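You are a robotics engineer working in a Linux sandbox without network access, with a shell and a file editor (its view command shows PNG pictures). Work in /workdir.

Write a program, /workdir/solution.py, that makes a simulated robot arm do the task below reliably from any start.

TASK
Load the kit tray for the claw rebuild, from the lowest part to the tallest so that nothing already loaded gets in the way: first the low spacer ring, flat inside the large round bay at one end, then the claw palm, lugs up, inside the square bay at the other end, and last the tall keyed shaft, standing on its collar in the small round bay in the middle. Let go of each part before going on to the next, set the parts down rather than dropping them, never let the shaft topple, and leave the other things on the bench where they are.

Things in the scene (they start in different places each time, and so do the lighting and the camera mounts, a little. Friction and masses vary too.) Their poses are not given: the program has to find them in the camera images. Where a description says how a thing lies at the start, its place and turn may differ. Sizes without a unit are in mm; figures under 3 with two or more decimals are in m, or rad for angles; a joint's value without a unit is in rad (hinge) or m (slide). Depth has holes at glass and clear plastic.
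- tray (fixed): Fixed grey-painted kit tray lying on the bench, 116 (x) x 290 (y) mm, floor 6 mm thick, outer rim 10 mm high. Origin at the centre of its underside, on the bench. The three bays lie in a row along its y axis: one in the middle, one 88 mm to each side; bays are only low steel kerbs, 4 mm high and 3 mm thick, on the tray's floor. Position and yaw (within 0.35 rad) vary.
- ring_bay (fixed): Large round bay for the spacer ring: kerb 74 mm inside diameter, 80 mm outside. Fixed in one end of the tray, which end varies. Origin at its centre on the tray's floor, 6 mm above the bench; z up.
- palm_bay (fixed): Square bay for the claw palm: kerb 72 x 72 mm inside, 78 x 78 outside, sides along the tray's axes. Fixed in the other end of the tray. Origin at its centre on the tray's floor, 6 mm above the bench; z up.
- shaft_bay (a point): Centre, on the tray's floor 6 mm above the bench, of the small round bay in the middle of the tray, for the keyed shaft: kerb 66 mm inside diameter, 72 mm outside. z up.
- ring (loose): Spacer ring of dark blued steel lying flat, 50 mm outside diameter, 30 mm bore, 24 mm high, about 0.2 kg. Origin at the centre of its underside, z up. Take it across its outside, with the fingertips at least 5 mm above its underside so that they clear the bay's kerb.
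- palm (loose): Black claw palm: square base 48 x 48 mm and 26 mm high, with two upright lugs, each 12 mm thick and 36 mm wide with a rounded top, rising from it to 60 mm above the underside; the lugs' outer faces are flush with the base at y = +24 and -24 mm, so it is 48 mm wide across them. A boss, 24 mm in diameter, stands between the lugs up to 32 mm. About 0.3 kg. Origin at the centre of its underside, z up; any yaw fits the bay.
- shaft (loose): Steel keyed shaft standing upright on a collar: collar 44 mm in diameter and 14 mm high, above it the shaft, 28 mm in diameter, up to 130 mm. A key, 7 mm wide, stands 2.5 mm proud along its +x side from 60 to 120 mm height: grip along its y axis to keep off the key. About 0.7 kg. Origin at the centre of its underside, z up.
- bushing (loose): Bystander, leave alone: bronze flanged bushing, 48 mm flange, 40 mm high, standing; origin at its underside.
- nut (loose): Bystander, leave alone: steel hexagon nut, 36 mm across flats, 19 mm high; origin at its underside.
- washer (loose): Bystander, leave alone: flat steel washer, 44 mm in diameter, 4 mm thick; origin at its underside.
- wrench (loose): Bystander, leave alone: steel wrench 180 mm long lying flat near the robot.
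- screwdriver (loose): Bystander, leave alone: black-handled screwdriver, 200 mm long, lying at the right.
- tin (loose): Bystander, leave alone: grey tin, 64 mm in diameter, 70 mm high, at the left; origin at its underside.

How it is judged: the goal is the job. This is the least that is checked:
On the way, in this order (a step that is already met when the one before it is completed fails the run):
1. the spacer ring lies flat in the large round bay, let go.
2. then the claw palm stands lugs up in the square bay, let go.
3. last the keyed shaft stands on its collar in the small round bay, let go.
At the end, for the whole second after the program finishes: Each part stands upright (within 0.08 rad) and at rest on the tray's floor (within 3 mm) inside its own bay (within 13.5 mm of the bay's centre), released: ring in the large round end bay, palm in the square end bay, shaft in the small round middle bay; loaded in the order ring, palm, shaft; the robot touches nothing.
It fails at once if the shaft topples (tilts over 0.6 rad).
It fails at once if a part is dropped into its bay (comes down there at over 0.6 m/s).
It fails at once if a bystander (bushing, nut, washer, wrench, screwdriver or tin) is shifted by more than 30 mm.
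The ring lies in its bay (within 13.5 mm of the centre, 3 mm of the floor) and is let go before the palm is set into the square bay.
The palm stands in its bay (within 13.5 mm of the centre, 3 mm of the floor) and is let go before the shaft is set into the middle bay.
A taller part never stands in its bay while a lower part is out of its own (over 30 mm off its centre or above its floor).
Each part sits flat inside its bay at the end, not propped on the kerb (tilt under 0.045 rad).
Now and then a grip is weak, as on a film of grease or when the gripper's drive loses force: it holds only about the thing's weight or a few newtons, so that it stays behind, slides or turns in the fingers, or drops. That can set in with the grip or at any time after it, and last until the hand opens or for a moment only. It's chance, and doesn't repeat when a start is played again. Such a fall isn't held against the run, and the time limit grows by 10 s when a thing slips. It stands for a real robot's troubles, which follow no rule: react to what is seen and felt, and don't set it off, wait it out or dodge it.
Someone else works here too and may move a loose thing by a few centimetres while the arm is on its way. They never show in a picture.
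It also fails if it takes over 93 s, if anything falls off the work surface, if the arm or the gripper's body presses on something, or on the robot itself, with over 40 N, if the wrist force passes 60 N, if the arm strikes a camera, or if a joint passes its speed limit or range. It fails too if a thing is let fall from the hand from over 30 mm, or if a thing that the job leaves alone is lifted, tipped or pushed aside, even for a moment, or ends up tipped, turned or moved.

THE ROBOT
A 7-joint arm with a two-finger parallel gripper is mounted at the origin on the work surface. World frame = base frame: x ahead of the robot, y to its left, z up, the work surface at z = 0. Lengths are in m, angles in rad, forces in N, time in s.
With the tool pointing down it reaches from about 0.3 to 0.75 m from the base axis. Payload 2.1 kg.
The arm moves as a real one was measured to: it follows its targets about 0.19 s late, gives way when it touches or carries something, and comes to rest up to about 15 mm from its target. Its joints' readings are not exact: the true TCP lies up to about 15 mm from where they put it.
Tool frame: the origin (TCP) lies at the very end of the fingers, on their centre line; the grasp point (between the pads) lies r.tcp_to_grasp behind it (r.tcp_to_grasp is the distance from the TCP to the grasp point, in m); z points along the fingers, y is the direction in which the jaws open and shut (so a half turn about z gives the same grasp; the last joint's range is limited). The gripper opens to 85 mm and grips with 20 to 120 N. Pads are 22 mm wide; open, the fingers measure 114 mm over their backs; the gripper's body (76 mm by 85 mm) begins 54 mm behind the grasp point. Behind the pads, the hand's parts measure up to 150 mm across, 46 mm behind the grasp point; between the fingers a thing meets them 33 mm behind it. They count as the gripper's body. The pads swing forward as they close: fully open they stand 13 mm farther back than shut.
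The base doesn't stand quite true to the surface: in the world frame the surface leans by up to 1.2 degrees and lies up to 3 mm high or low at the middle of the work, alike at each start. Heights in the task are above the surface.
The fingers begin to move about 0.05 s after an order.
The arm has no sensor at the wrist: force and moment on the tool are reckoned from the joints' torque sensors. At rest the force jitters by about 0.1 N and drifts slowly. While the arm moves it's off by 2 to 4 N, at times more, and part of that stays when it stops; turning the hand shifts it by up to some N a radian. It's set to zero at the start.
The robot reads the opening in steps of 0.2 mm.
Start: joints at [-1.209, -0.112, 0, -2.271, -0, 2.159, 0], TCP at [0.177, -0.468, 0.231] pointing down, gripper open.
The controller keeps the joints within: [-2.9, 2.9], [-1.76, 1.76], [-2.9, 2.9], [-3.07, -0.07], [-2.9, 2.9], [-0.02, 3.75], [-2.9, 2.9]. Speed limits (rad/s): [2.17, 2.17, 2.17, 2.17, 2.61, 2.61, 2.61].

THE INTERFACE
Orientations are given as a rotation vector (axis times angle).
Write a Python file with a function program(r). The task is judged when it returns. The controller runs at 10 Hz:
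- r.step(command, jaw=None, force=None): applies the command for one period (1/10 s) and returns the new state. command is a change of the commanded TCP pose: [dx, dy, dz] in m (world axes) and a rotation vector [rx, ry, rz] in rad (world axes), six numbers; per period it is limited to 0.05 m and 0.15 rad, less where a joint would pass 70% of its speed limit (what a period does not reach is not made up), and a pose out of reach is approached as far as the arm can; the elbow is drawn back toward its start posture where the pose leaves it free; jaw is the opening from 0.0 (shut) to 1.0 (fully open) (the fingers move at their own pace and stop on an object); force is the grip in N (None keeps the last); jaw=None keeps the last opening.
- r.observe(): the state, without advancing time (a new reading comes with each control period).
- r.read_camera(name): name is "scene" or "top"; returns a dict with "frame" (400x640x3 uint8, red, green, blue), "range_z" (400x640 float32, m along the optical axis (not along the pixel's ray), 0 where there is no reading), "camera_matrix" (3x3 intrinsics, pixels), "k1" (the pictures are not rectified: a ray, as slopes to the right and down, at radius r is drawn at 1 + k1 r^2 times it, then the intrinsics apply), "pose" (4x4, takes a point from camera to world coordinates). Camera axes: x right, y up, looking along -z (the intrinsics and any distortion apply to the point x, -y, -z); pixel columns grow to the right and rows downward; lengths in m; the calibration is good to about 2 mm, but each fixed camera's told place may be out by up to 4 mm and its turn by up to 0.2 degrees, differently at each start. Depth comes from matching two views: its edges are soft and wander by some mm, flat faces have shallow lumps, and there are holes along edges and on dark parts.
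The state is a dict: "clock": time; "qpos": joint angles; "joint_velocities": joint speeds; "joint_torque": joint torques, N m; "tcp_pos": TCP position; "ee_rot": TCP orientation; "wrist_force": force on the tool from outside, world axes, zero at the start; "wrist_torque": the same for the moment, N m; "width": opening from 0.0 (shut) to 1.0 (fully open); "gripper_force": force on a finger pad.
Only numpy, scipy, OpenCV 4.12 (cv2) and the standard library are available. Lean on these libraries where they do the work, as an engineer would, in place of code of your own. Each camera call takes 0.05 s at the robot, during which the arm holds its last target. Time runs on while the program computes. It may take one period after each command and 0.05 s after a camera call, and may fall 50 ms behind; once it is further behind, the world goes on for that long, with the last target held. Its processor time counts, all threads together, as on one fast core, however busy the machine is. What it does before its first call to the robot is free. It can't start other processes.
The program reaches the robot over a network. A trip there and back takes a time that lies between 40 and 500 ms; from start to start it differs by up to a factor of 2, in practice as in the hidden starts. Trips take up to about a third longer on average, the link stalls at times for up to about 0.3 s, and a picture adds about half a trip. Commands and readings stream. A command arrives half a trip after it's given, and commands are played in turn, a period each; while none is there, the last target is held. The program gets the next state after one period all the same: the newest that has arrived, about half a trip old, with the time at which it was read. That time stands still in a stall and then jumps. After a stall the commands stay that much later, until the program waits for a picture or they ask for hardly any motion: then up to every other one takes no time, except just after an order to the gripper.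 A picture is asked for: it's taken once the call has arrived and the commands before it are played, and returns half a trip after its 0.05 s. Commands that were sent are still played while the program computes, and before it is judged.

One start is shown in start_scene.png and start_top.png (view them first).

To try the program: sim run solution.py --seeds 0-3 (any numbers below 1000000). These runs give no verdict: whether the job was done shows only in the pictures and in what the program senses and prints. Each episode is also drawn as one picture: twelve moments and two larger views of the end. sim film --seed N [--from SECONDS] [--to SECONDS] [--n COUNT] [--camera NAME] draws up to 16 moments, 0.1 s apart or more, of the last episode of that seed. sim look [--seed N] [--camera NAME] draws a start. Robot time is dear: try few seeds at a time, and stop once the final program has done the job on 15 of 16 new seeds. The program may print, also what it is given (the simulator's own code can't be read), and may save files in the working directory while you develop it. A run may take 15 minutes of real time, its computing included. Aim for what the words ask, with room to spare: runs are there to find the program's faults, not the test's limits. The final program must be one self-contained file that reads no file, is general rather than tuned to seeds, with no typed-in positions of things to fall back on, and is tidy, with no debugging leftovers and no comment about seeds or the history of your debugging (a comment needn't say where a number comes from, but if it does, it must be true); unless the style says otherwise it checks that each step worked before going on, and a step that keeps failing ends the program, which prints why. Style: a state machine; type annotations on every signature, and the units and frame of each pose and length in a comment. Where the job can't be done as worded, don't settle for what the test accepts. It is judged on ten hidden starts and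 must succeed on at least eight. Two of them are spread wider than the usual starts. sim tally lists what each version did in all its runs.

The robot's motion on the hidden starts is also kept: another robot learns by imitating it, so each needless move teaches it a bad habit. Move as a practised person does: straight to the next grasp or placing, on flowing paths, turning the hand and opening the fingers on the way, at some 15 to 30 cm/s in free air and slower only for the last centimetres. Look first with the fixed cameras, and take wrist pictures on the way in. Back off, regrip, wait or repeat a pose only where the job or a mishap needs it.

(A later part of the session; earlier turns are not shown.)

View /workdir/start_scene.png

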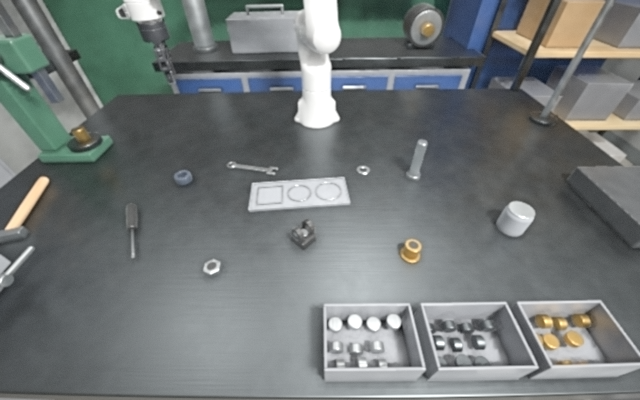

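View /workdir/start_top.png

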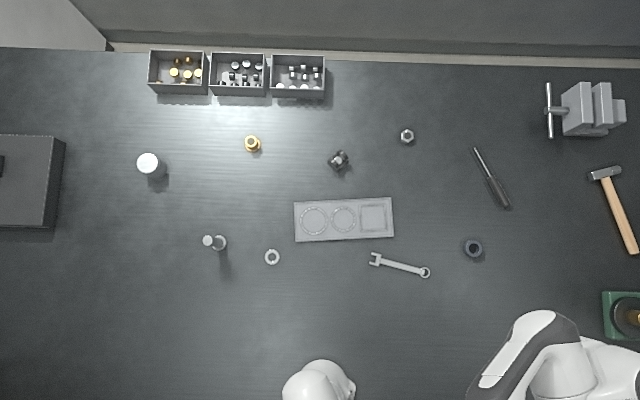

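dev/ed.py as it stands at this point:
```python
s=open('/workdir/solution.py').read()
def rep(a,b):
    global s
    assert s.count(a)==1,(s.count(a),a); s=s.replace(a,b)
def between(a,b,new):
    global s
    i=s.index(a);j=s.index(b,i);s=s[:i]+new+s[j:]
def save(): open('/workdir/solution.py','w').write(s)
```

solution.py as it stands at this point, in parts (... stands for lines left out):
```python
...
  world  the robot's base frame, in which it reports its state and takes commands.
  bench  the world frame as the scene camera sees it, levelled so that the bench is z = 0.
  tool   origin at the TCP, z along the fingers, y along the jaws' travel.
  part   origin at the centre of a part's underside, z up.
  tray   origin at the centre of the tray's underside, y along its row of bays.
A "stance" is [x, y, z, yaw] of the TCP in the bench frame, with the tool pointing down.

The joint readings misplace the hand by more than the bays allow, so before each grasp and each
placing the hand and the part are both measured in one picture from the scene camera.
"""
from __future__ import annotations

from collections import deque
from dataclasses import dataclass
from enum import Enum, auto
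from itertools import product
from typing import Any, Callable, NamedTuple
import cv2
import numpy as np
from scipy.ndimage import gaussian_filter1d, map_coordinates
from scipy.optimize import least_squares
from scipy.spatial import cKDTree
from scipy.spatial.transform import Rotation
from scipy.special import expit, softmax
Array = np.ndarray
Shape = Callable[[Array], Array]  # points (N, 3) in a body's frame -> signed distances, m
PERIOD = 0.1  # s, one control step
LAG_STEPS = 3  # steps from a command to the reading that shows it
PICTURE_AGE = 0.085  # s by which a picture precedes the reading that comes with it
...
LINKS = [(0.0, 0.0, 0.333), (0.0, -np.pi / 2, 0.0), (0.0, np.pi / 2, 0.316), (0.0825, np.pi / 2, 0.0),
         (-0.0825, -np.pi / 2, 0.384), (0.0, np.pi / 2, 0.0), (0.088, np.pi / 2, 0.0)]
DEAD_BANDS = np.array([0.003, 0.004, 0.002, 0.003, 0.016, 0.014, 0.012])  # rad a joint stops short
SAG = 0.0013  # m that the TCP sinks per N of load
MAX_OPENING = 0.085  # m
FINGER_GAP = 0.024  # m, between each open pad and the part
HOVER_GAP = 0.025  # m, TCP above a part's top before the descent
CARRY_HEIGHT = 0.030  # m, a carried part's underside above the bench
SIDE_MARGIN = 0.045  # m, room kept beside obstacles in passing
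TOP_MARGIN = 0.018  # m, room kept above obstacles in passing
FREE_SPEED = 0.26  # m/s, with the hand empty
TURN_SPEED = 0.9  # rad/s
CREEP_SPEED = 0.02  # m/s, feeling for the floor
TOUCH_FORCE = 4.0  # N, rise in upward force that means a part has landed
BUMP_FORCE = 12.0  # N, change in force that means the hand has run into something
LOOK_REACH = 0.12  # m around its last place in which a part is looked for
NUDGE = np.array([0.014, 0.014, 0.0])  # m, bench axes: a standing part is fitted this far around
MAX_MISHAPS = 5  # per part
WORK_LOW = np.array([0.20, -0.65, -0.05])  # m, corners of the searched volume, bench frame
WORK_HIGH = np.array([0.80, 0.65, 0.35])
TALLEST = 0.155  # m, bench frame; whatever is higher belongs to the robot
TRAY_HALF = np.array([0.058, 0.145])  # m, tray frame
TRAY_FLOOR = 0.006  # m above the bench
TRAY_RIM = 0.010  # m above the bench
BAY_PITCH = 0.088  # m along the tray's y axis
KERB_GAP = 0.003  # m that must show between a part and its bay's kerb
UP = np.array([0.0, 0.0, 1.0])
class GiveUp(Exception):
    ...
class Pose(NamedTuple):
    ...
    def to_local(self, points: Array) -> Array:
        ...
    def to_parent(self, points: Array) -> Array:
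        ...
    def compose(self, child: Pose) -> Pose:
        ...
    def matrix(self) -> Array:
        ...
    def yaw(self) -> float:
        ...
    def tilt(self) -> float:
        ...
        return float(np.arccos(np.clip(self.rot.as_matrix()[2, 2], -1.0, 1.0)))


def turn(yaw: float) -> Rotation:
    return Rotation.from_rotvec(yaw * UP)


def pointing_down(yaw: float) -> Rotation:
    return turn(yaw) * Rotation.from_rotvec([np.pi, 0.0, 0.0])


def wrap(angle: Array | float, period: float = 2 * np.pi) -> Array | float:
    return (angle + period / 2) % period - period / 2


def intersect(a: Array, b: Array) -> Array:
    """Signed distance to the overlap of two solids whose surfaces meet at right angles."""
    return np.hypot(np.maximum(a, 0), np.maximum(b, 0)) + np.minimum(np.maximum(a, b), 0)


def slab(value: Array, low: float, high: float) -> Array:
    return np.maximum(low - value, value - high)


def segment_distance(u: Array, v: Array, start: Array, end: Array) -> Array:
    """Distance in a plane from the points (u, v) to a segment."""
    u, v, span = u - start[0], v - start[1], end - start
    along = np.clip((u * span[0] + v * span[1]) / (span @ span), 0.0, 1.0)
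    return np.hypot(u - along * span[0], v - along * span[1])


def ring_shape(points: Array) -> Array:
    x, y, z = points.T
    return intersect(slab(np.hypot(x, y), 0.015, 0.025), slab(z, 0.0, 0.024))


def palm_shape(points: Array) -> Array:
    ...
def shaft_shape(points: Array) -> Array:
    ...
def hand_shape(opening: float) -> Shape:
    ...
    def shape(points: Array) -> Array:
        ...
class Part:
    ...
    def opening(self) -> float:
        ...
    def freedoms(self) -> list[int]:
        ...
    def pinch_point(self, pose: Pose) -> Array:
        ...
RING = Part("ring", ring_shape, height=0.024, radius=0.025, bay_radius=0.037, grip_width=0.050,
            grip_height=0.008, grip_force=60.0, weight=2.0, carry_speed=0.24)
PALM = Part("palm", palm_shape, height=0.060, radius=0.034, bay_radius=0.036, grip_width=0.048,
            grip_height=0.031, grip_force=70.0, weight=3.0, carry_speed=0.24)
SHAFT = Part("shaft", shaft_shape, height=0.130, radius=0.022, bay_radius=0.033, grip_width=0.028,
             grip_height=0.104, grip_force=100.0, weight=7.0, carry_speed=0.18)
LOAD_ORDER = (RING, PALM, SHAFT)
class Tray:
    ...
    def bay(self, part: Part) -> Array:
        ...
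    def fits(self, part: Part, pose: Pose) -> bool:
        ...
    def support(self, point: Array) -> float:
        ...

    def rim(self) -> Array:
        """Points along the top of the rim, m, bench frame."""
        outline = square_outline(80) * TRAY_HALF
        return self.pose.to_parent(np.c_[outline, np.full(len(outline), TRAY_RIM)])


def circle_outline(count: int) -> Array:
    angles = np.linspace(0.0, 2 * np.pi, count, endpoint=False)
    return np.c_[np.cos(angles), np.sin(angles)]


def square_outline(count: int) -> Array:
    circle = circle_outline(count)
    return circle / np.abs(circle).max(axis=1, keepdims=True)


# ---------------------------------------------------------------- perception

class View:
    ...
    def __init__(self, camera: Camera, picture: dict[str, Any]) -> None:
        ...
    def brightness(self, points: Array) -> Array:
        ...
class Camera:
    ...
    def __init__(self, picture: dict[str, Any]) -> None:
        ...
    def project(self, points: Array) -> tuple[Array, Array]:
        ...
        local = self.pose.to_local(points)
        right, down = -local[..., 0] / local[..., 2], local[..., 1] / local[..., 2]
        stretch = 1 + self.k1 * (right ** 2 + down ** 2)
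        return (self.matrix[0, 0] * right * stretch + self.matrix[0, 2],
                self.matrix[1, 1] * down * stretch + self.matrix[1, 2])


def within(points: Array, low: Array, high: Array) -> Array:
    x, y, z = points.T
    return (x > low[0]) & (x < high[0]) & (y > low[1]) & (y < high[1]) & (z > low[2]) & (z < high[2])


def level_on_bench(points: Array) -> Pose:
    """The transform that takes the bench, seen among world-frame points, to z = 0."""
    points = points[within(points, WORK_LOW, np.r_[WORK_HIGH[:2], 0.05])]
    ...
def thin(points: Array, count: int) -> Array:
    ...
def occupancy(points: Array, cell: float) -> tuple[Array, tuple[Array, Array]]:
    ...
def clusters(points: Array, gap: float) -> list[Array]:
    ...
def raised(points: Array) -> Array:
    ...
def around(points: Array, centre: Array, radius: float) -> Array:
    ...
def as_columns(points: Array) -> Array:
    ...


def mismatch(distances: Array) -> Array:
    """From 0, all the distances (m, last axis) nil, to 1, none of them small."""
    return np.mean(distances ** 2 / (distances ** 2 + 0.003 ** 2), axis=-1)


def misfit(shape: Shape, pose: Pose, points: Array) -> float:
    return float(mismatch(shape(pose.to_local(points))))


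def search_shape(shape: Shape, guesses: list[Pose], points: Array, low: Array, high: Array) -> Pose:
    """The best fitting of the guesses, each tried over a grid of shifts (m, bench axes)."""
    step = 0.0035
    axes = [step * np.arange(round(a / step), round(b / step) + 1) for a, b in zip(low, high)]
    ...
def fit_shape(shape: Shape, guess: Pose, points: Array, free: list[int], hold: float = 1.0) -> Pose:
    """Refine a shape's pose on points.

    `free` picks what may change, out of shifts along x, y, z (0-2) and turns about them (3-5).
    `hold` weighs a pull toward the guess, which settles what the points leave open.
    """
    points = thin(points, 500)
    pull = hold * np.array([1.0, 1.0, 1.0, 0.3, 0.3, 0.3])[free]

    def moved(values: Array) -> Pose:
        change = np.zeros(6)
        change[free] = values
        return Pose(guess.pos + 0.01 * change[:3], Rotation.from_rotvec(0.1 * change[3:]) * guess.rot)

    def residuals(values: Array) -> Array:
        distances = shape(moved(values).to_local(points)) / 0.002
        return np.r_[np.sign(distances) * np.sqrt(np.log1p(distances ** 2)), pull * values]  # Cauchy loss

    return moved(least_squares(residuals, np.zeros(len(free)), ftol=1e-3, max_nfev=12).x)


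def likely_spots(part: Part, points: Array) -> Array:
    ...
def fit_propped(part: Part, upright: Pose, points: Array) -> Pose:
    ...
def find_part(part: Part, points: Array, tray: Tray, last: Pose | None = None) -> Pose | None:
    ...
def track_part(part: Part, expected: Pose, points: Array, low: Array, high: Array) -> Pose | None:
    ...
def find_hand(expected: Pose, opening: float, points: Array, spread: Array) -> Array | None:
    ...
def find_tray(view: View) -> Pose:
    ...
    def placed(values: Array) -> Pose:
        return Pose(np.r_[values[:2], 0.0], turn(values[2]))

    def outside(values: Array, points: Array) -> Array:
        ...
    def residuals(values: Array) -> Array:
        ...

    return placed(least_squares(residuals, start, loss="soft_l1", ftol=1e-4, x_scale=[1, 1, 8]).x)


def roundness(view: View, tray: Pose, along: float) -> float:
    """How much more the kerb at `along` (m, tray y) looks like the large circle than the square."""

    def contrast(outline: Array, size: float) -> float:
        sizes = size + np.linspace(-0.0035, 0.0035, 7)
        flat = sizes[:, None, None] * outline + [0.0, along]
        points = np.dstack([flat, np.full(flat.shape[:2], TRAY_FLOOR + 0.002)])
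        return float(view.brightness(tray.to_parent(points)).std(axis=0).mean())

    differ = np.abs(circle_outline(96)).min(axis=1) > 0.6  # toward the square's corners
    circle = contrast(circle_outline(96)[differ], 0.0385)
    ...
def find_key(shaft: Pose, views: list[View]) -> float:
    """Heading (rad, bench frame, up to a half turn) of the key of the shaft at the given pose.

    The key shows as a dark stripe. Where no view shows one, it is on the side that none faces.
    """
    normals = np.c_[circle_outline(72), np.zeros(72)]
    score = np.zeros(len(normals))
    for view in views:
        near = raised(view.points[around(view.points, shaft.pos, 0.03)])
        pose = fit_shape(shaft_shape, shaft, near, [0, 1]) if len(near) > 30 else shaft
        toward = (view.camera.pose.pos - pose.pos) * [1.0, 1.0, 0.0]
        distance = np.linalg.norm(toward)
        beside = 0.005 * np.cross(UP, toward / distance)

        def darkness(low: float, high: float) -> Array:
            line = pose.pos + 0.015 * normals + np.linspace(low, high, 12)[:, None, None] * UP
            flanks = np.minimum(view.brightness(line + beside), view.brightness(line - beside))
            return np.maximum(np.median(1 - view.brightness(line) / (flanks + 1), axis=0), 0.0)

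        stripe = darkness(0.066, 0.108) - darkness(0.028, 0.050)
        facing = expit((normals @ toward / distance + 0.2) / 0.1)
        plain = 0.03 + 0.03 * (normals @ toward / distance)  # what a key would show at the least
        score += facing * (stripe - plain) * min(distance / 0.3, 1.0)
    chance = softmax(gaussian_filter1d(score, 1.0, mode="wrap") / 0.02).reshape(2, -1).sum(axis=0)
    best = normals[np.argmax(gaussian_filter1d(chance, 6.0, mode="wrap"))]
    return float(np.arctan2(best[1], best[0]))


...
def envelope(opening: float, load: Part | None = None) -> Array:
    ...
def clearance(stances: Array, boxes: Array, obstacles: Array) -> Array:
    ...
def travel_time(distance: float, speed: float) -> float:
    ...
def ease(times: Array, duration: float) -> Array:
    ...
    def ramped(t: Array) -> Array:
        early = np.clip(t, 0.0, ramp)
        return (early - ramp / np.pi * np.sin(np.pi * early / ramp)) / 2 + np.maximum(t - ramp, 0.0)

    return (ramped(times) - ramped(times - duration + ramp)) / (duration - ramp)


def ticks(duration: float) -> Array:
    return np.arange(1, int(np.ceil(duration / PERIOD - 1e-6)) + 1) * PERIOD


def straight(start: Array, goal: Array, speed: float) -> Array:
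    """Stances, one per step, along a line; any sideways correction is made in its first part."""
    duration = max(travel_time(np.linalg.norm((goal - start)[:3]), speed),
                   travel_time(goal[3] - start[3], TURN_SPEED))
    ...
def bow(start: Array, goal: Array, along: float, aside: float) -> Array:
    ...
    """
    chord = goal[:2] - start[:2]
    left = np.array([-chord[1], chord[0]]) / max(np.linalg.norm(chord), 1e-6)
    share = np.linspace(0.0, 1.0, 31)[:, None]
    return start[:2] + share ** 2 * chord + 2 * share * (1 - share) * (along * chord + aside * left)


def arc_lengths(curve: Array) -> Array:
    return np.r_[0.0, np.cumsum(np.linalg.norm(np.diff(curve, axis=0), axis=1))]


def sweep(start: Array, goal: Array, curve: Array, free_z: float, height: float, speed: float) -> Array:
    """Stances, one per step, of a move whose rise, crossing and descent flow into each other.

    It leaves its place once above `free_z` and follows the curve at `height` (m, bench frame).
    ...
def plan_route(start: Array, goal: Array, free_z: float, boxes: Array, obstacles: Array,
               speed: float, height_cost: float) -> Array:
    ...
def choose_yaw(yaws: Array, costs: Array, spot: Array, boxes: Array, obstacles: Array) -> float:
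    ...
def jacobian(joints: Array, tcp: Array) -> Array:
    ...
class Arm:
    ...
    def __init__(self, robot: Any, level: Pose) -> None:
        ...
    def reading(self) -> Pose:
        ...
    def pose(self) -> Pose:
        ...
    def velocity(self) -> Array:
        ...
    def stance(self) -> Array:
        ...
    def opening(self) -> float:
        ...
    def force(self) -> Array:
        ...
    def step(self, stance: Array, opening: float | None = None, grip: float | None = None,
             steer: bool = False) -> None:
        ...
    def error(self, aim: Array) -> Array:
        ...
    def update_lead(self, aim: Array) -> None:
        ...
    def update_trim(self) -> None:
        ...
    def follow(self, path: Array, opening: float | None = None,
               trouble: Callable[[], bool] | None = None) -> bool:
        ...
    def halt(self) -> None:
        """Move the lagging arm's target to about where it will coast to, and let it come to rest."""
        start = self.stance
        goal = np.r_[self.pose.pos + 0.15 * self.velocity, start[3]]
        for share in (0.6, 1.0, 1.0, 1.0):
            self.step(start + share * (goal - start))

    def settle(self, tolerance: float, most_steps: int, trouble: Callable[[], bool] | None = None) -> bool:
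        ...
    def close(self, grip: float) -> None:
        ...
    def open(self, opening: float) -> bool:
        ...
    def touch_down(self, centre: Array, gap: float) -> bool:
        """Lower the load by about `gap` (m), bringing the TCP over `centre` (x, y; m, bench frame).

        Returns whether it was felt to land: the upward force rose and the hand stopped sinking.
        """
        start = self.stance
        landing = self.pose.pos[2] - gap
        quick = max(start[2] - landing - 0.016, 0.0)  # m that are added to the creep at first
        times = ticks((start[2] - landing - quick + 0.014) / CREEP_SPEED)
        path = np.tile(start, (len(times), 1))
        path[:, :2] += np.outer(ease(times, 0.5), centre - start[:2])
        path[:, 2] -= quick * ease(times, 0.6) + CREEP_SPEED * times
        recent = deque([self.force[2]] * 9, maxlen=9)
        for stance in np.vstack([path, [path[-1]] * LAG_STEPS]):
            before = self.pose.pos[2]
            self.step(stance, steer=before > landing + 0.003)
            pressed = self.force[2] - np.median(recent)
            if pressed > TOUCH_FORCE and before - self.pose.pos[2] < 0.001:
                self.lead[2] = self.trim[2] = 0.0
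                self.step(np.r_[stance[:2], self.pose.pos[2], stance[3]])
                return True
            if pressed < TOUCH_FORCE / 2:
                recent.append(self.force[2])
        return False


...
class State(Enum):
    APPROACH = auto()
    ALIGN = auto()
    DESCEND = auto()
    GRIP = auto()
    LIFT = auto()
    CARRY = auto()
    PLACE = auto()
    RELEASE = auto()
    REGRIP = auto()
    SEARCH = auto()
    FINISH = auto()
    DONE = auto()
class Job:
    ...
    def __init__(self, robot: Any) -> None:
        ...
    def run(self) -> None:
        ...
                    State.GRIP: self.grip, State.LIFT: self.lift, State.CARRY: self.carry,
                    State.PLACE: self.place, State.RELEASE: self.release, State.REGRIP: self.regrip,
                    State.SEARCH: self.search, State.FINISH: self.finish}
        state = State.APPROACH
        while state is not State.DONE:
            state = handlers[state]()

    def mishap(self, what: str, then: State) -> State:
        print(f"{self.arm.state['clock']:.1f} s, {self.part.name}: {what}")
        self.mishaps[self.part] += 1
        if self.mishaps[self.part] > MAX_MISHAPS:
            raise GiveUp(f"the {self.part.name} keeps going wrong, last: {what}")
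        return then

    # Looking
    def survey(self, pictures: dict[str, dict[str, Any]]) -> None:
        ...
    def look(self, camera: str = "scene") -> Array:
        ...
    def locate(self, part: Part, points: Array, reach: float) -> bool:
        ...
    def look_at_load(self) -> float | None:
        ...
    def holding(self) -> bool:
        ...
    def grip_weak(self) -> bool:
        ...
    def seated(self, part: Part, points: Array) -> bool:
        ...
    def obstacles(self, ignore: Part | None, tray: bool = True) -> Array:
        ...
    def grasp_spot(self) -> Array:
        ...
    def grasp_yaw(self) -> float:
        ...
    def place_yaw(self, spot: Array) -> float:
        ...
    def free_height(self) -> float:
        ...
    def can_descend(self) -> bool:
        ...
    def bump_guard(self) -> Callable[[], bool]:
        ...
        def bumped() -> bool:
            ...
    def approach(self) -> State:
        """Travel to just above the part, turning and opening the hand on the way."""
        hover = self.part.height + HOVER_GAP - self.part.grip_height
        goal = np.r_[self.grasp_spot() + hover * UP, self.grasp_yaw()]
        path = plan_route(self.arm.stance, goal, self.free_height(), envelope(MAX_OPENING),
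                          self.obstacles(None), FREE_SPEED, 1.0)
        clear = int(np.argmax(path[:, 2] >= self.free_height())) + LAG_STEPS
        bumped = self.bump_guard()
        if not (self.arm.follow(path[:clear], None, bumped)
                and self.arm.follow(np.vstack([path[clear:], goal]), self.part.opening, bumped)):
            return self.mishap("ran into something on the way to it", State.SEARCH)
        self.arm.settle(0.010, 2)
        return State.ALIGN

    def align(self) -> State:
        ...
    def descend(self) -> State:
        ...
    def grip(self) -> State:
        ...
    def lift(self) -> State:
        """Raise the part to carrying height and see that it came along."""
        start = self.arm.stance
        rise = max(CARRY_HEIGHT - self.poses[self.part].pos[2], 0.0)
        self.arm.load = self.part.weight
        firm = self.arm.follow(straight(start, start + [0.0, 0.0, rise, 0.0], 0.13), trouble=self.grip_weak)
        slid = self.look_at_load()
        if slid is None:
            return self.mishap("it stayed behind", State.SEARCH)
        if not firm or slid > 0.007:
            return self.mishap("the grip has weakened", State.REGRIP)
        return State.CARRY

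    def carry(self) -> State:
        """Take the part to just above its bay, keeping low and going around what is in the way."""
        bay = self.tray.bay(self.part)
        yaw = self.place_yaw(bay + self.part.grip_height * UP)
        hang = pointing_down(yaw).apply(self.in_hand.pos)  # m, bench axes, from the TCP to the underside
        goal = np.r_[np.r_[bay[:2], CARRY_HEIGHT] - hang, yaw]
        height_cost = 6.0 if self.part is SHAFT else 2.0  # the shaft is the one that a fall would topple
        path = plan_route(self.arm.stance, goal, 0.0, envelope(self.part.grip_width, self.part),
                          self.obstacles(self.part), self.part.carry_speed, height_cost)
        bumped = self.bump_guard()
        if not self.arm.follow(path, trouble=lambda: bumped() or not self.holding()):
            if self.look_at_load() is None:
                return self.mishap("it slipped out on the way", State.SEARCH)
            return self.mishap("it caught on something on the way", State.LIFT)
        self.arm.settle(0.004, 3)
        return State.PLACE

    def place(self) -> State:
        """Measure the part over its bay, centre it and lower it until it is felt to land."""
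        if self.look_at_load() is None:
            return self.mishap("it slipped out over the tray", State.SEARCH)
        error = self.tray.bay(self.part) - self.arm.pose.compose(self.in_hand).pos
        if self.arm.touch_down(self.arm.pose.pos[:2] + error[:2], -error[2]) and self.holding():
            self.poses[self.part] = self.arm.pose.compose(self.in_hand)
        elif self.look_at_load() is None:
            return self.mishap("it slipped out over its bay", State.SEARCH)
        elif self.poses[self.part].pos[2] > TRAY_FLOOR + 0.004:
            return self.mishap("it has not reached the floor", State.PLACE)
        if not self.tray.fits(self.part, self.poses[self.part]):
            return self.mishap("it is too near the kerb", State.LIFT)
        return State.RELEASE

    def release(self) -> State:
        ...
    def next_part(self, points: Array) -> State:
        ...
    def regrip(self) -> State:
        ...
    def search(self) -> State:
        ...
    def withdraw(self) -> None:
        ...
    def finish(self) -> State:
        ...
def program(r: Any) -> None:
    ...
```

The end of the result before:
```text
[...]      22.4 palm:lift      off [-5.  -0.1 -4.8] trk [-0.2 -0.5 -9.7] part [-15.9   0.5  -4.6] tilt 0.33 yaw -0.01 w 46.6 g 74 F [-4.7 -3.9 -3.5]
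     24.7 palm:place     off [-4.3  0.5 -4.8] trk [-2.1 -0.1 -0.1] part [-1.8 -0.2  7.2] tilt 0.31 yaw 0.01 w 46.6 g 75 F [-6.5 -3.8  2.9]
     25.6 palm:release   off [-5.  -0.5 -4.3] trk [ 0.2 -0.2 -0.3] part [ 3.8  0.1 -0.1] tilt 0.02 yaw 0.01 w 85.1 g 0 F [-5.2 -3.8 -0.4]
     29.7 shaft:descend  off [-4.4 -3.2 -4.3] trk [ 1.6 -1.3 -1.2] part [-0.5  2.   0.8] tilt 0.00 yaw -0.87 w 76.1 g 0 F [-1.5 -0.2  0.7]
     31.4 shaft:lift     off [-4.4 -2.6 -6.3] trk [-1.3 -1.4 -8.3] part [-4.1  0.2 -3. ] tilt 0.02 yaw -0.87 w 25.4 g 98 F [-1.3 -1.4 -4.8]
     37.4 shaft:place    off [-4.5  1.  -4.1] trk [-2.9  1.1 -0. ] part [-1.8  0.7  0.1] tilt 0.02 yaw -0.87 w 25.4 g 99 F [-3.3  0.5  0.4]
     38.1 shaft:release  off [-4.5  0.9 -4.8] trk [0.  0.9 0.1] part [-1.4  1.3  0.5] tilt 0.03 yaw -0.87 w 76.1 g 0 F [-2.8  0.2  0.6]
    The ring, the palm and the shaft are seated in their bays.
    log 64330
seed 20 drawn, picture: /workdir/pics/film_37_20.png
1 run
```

```bash
cd /workdir/dev; python3 - <<'E'
from ed import *
rep('''        start = self.stance
        landing = self.pose.pos[2] - gap
''','''        start, width = self.stance, self.opening
        landing = self.pose.pos[2] - gap  # m, bench frame: TCP height at which it should touch
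''')
rep('''            pressed = self.force[2]''','''            if abs(self.opening - width) > 0.004:  # the load has left the fingers
                self.halt()
                return False
            pressed = self.force[2]''')
rep('''def ring_shape(''','''# The parts as signed distances (m) of points given in the part frame.

def ring_shape(''')
rep('''def slab(value: Array, low: float, high: float) -> Array:
''','''def slab(value: Array, low: float, high: float) -> Array:
    """Signed distance (m) of a coordinate to the range low..high."""
''')
rep('''def within(points: Array, low: Array, high: Array) -> Array:
''','''def within(points: Array, low: Array, high: Array) -> Array:
    """Which of the points lie in the box with the given corners (m, the points' frame)."""
''')
rep('''def misfit(shape: Shape, pose: Pose, points: Array) -> float:
''','''def misfit(shape: Shape, pose: Pose, points: Array) -> float:
    """Mismatch of points with a shape at a pose, both in the bench frame."""
''')
rep('''"""Refine a shape's pose on points.''','''"""Refine a shape's pose on points, both in the bench frame.''')
rep('''def arc_lengths(curve: Array) -> Array:
''','''def arc_lengths(curve: Array) -> Array:
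    """Distance (m) along a curve at each of its points."""
''')
rep('''def ticks(duration: float) -> Array:
''','''def ticks(duration: float) -> Array:
    """Times (s) at which the control steps that cover a duration (s) end."""
''')
rep('''def circle_outline(count: int) -> Array:
''','''def circle_outline(count: int) -> Array:
    """Points (x, y) around a circle of radius 1."""
''')
rep('''def square_outline(count: int) -> Array:
''','''def square_outline(count: int) -> Array:
    """Points (x, y) around a square of half side 1."""
''')
rep('''def pointing_down(yaw: float) -> Rotation:
''','''def pointing_down(yaw: float) -> Rotation:
    """The tool's orientation in the bench frame with its x axis at the given heading (rad)."""
''')
rep('''        return Pose(np.r_[values[:2], 0.0], turn(values[2]))
''','''        """The tray's pose for [x, y, yaw], m and rad, bench frame."""
        return Pose(np.r_[values[:2], 0.0], turn(values[2]))
''')
rep('''        def darkness(low: float, high: float) -> Array:
''','''        def darkness(low: float, high: float) -> Array:
            """Per heading, how much darker than its flanks the shaft is between two heights (m)."""
''')
rep('''    def contrast(outline: Array, size: float) -> float:
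''','''    def contrast(outline: Array, size: float) -> float:
        """Spread of the grey levels across a unit outline scaled to the given size (m)."""
''')
rep('''    def mishap(self, what: str, then: State) -> State:
''','''    def mishap(self, what: str, then: State) -> State:
        """Report a failed step and go on with `then`, unless this part has had too many."""
''')
rep('''        bay = self.tray.bay(self.part)
        yaw''','''        bay = self.tray.bay(self.part)  # m, bench frame
        yaw''')
rep('''        error = self.tray.bay(self.part) - self.arm.pose.compose(self.in_hand).pos
''','''        error = self.tray.bay(self.part) - self.arm.pose.compose(self.in_hand).pos  # m, bench axes
''')
rep("hover = self.part.height + HOVER_GAP - self.part.grip_height\n","hover = self.part.height + HOVER_GAP - self.part.grip_height  # m above the grasp\n")
rep("rise = max(CARRY_HEIGHT - self.poses[self.part].pos[2], 0.0)\n","rise = max(CARRY_HEIGHT - self.poses[self.part].pos[2], 0.0)  # m\n")
rep("The joint readings misplace the hand by more than the bays allow,","The joint readings can misplace the hand by more than the bays allow,")
rep("  # what a key would show at the least","  # less than this counts against a key")
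save()
E
cd ..; python3 - <<'E'
import ast
t=ast.parse(open('solution.py').read());src=open('solution.py').read()
for n in ast.walk(t):
    if isinstance(n,ast.FunctionDef):
        if n.returns is None or any(a.annotation is None and a.arg!='self' for a in n.args.args): print('unannotated',n.name)
        if src.count(n.name)<2: print('unused',n.name)
E
awk 'length>112' solution.py; sim run solution.py --seeds 100-107 | cut -c1-200
```

```text
unused program
seed 100: ran (35.11 s, 0.17 s of it while the program computed)
  peaks (forces smoothed over 0.04 s; joint_speed as a share of its limit): {'wrist_N': 11.09, 'joint_speed': 0.47}
  printed:
    The ring, the palm and the shaft are seated in their bays.
seed 101: ran (36.57 s, 0.28 s of it while the program computed)
  peaks (forces smoothed over 0.04 s; joint_speed as a share of its limit): {'wrist_N': 7.94, 'joint_speed': 0.41}
  printed:
    The ring, the palm and the shaft are seated in their bays.
seed 102: ran (34.05 s, 0.17 s of it while the program computed)
  peaks (forces smoothed over 0.04 s; joint_speed as a share of its limit): {'wrist_N': 9.73, 'joint_speed': 0.47}; upsets: ['ring was moved 26 mm at 3.8 s']
  printed:
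    The ring, the palm and the shaft are seated in their bays.
seed 103: ran (38.23 s, 0.31 s of it while the program computed)
  peaks (forces smoothed over 0.04 s; joint_speed as a share of its limit): {'wrist_N': 10.87, 'joint_speed': 0.33}; upsets: ['ring was moved 18 mm at 3.0 s']
  printed:
    The ring, the palm and the shaft are seated in their bays.
seed 104: ran (35.05 s, 0.1 s of it while the program computed)
  peaks (forces smoothed over 0.04 s; joint_speed as a share of its limit): {'wrist_N': 10.15, 'joint_speed': 0.45}
  printed:
    The ring, the palm and the shaft are seated in their bays.
seed 105: ran (32.12 s, 0.29 s of it while the program computed)
  peaks (forces smoothed over 0.04 s; joint_speed as a share of its limit): {'wrist_N': 10.95, 'joint_speed': 0.39}; upsets: ['ring was moved 29 mm at 1.8 s']
  printed:
    The ring, the palm and the shaft are seated in their bays.
seed 106: ran (32.05 s, 0.1 s of it while the program computed)
  peaks (forces smoothed over 0.04 s; joint_speed as a share of its limit): {'wrist_N': 11.56, 'joint_speed': 0.5}
  printed:
    The ring, the palm and the shaft are seated in their bays.
seed 107: ran (34.66 s, 0.26 s of it while the program computed)
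  peaks (forces smoothed over 0.04 s; joint_speed as a share of its limit): {'wrist_N': 9.2, 'joint_speed': 0.41}
  printed:
    The ring, the palm and the shaft are seated in their bays.
seed 100 drawn, picture: /workdir/pics/film_45_100.png
seed 101 drawn, picture: /workdir/pics/film_45_101.png
seed 102 drawn, picture: /workdir/pics/film_45_102.png
seed 103 drawn, picture: /workdir/pics/film_45_103.png
seed 104 drawn, picture: /workdir/pics/film_45_104.png
seed 105 drawn, picture: /workdir/pics/film_45_105.png
seed 106 drawn, picture: /workdir/pics/film_45_106.png
seed 107 drawn, picture: /workdir/pics/film_45_107.png
8 run
```

```bash
cd /workdir; sim run solution.py --seeds 108-115 | grep -v drawn | cut -c1-200; python3 - <<'E'
import cv2,glob,numpy as np
ims=[]
for s in range(100,116):
    im=cv2.imread(glob.glob(f'pics/film_*_{s}.png')[0]);a=cv2.resize(im[675+110:675+330,600+90:600+530],None,fx=1.1,fy=1.1,interpolation=cv2.INTER_CUBIC);cv2.putText(a,str(s),(5,20),0,.7,(0,255,255),2);ims.append(a)
cv2.imwrite('pics/ends.png',np.vstack([np.hstack(ims[k:k+4]) for k in range(0,16,4)]))
ims=[]
for s in range(100,116):
    im=cv2.imread(glob.glob(f'pics/film_*_{s}.png')[0]);a=im[:225,:300].copy();b=im[450:675,900:1200];d=np.clip(cv2.absdiff(a,b).astype(int)*3,0,255).astype('u1');d=cv2.resize(d[60:180,20:280],None,fx=1.9,fy=1.9);cv2.putText(d,str(s),(5,20),0,.7,(0,255,255),2);ims.append(d)
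cv2.imwrite('pics/diff.png',np.vstack([np.hstack(ims[k:k+4]) for k in range(0,16,4)]))
E
sim tally
```

View /workdir/pics/ends.png

View /workdir/pics/diff.png

```text
seed 108: ran (38.56 s, 0.12 s of it while the program computed)
  peaks (forces smoothed over 0.04 s; joint_speed as a share of its limit): {'wrist_N': 11.85, 'joint_speed': 0.44}; upsets: ['ring was moved 27 mm at 2.3 s']
  printed:
    The ring, the palm and the shaft are seated in their bays.
seed 109: ran (37.43 s, 0.1 s of it while the program computed)
  peaks (forces smoothed over 0.04 s; joint_speed as a share of its limit): {'wrist_N': 9.65, 'joint_speed': 0.52}
  printed:
    The ring, the palm and the shaft are seated in their bays.
seed 110: ran (37.86 s, 0.23 s of it while the program computed)
  peaks (forces smoothed over 0.04 s; joint_speed as a share of its limit): {'wrist_N': 8.93, 'joint_speed': 0.44}
  printed:
    The ring, the palm and the shaft are seated in their bays.
seed 111: ran (34.82 s, 0.15 s of it while the program computed)
  peaks (forces smoothed over 0.04 s; joint_speed as a share of its limit): {'wrist_N': 10.41, 'joint_speed': 0.38}
  printed:
    The ring, the palm and the shaft are seated in their bays.
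seed 112: ran (36.03 s, 0.29 s of it while the program computed)
  peaks (forces smoothed over 0.04 s; joint_speed as a share of its limit): {'wrist_N': 12.61, 'joint_speed': 0.49}
  printed:
    The ring, the palm and the shaft are seated in their bays.
seed 113: ran (33.95 s, 0.13 s of it while the program computed)
  peaks (forces smoothed over 0.04 s; joint_speed as a share of its limit): {'wrist_N': 9.65, 'joint_speed': 0.48}
  printed:
    The ring, the palm and the shaft are seated in their bays.
seed 114: ran (35.61 s, 0.26 s of it while the program computed)
  peaks (forces smoothed over 0.04 s; joint_speed as a share of its limit): {'wrist_N': 11.32, 'joint_speed': 0.33}
  printed:
    The ring, the palm and the shaft are seated in their bays.
seed 115: ran (37.78 s, 0.28 s of it while the program computed)
  peaks (forces smoothed over 0.04 s; joint_speed as a share of its limit): {'wrist_N': 10.68, 'joint_speed': 0.33}
  printed:
    15.1 s, palm: it slipped out on the way
    The ring, the palm and the shaft are seated in their bays.
8 run
version 1, dev/cap.py: 8 runs, on seeds 0-7; peak wrist force 0 N, highest fall 0 mm, largest shift of a thing to be left alone 0 mm
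version 2, dev/explore.py: 2 runs, on seeds 0-1; peak wrist force 2 N, highest fall 0 mm, largest shift of a thing to be left alone 0 mm
version 3, dev/run.py: 2 runs, on seeds 0-1; peak wrist force 8 N, highest fall 0 mm, largest shift of a thing to be left alone 0 mm
version 4, dev/run.py: 2 runs, on seeds 0,2; peak wrist force 10 N, highest fall 0 mm, largest shift of a thing to be left alone 0 mm
version 5, dev/run.py: 6 runs, on seeds 3-8; peak wrist force 12 N, highest fall 0 mm, largest shift of a thing to be left alone 0 mm
version 6, dev/run.py: 6 runs, on seeds 9-14; peak wrist force 12 N, highest fall 0 mm, largest shift of a thing to be left alone 0 mm
version 7, dev/run.py: 6 runs, on seeds 11,13,15-18; peak wrist force 13 N, highest fall 0 mm, largest shift of a thing to be left alone 0 mm
version 8, dev/i1.py: 1 runs, on seeds 19; peak wrist force 9 N, highest fall 11 mm, largest shift of a thing to be left alone 0 mm
version 9, dev/i2.py: 2 runs, on seeds 20-21; peak wrist force 12 N, highest fall 17 mm, largest shift of a thing to be left alone 0 mm
version 10, dev/i1.py: 1 runs, on seeds 19; peak wrist force 11 N, highest fall 15 mm, largest shift of a thing to be left alone 0 mm
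version 11, dev/i2.py: 1 runs, on seeds 20; peak wrist force 12 N, highest fall 10 mm, largest shift of a thing to be left alone 0 mm
version 12, solution.py as it stands: 16 runs, on seeds 100-115; peak wrist force 13 N, highest fall 0 mm, largest shift of a thing to be left alone 0 mm
```

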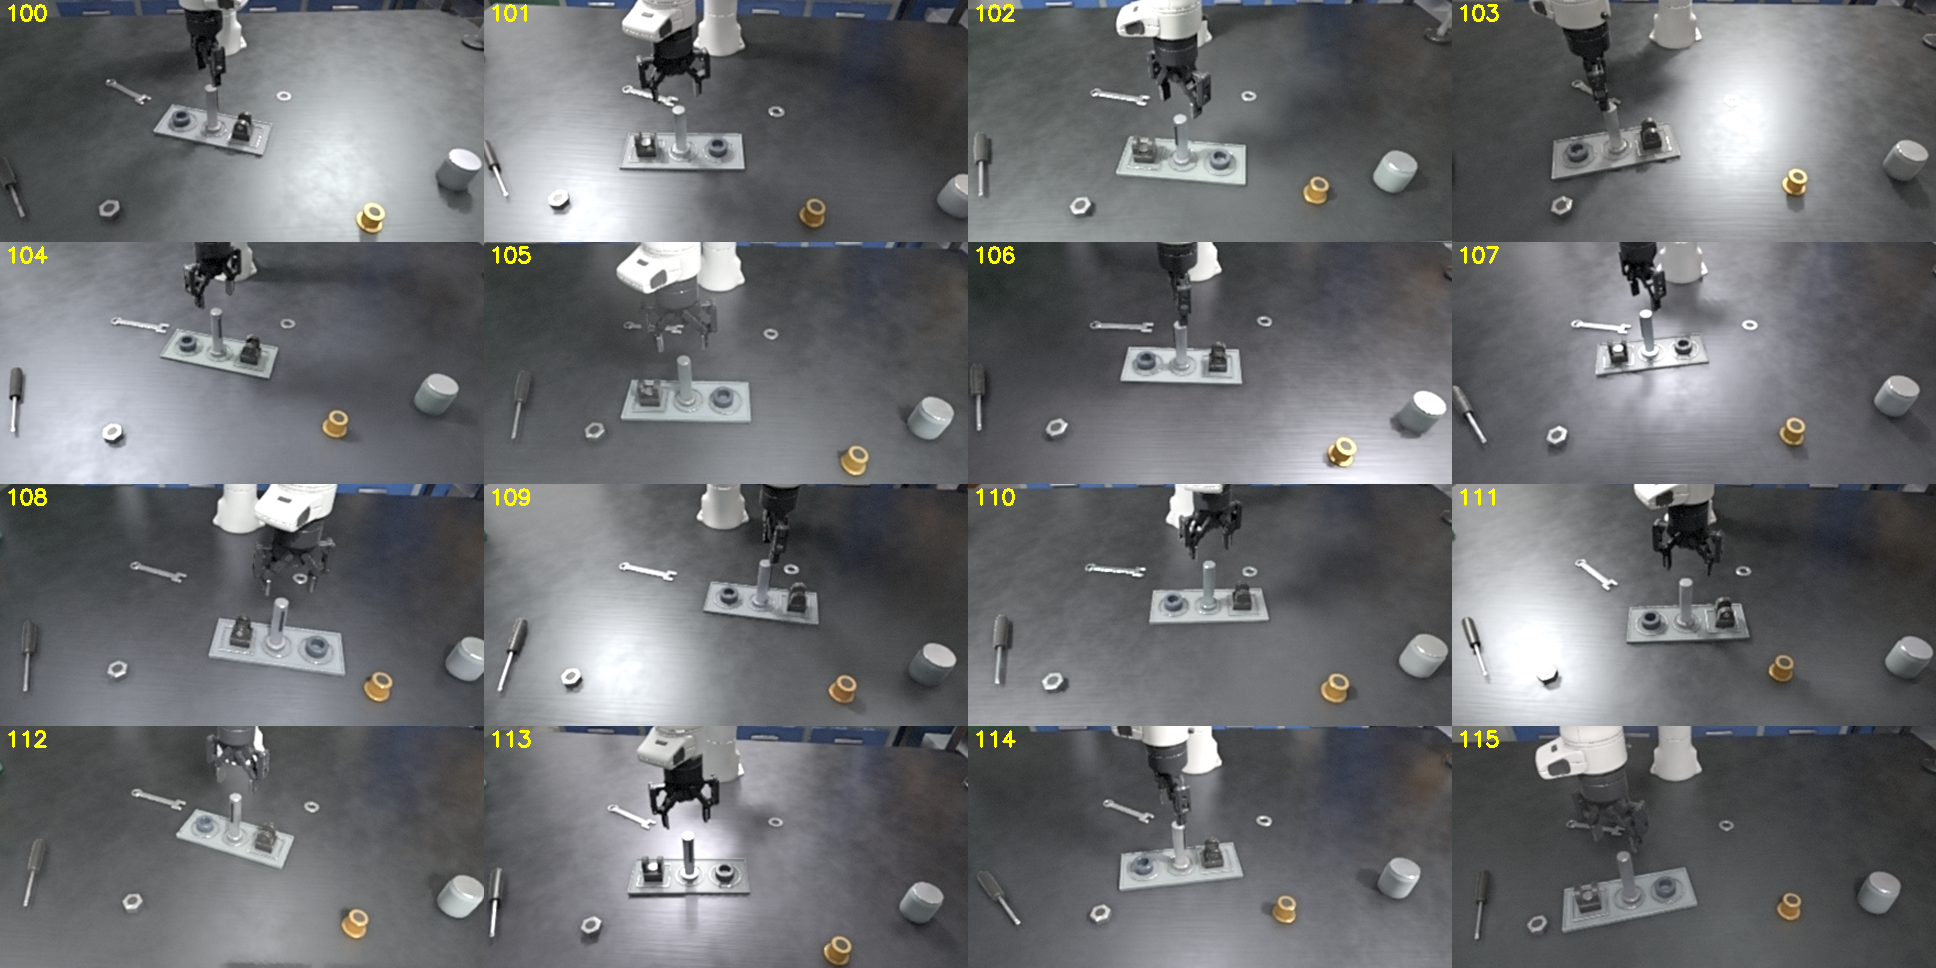

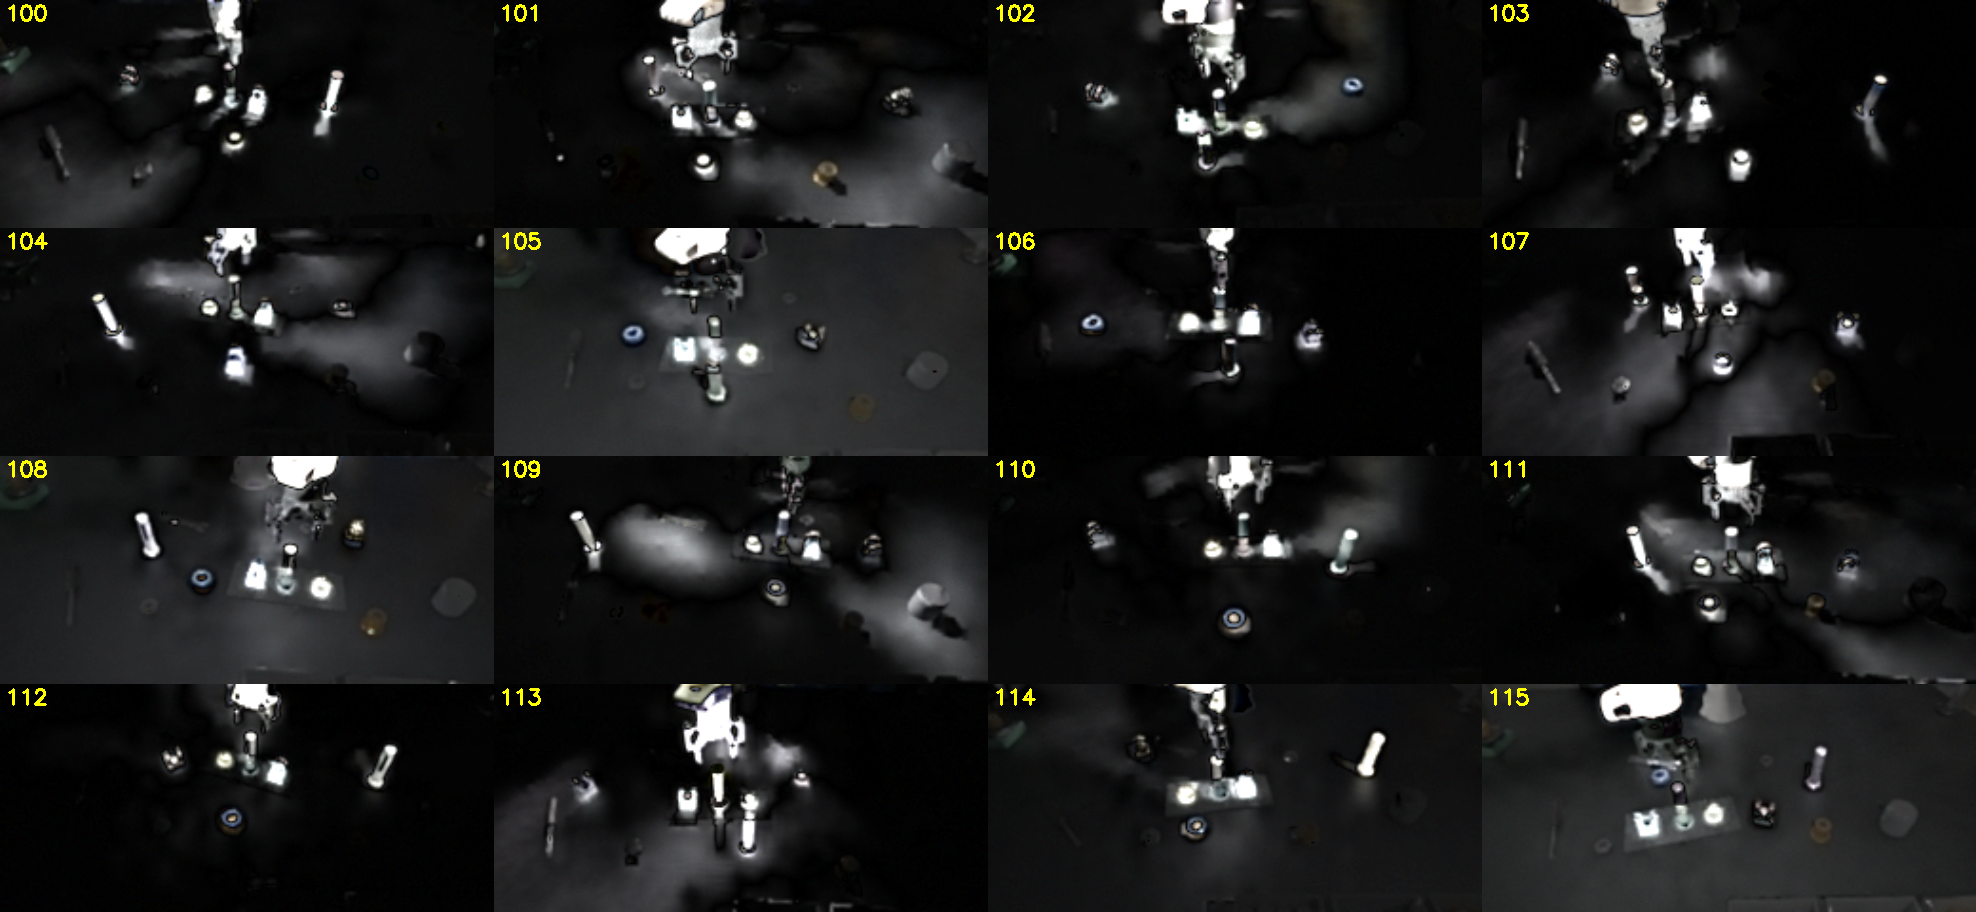

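```bash
cd /workdir; sim film --seed 115 --from 13.3 --to 15.5 --n 12 | tee /tmp/o; cp $(grep -o '/workdir.*png' /tmp/o) pics/f.png; rm -rf __pycache__
```

View /workdir/pics/f.png

```text
picture: /workdir/pics/part_1_115.png
```

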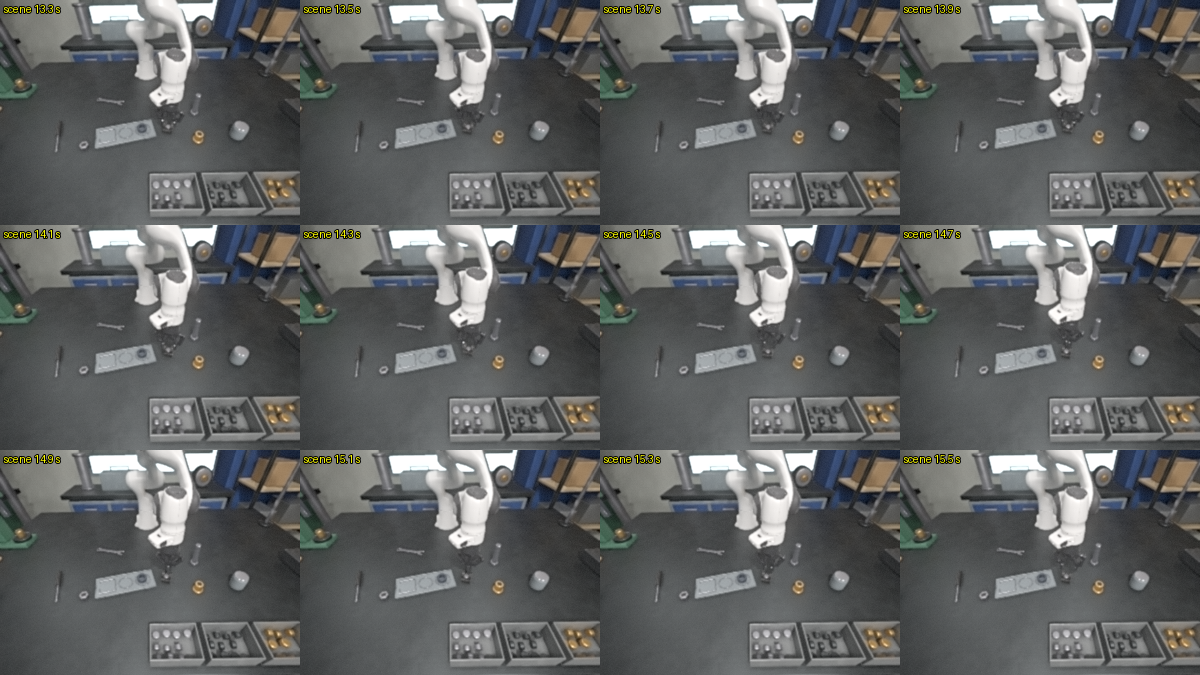

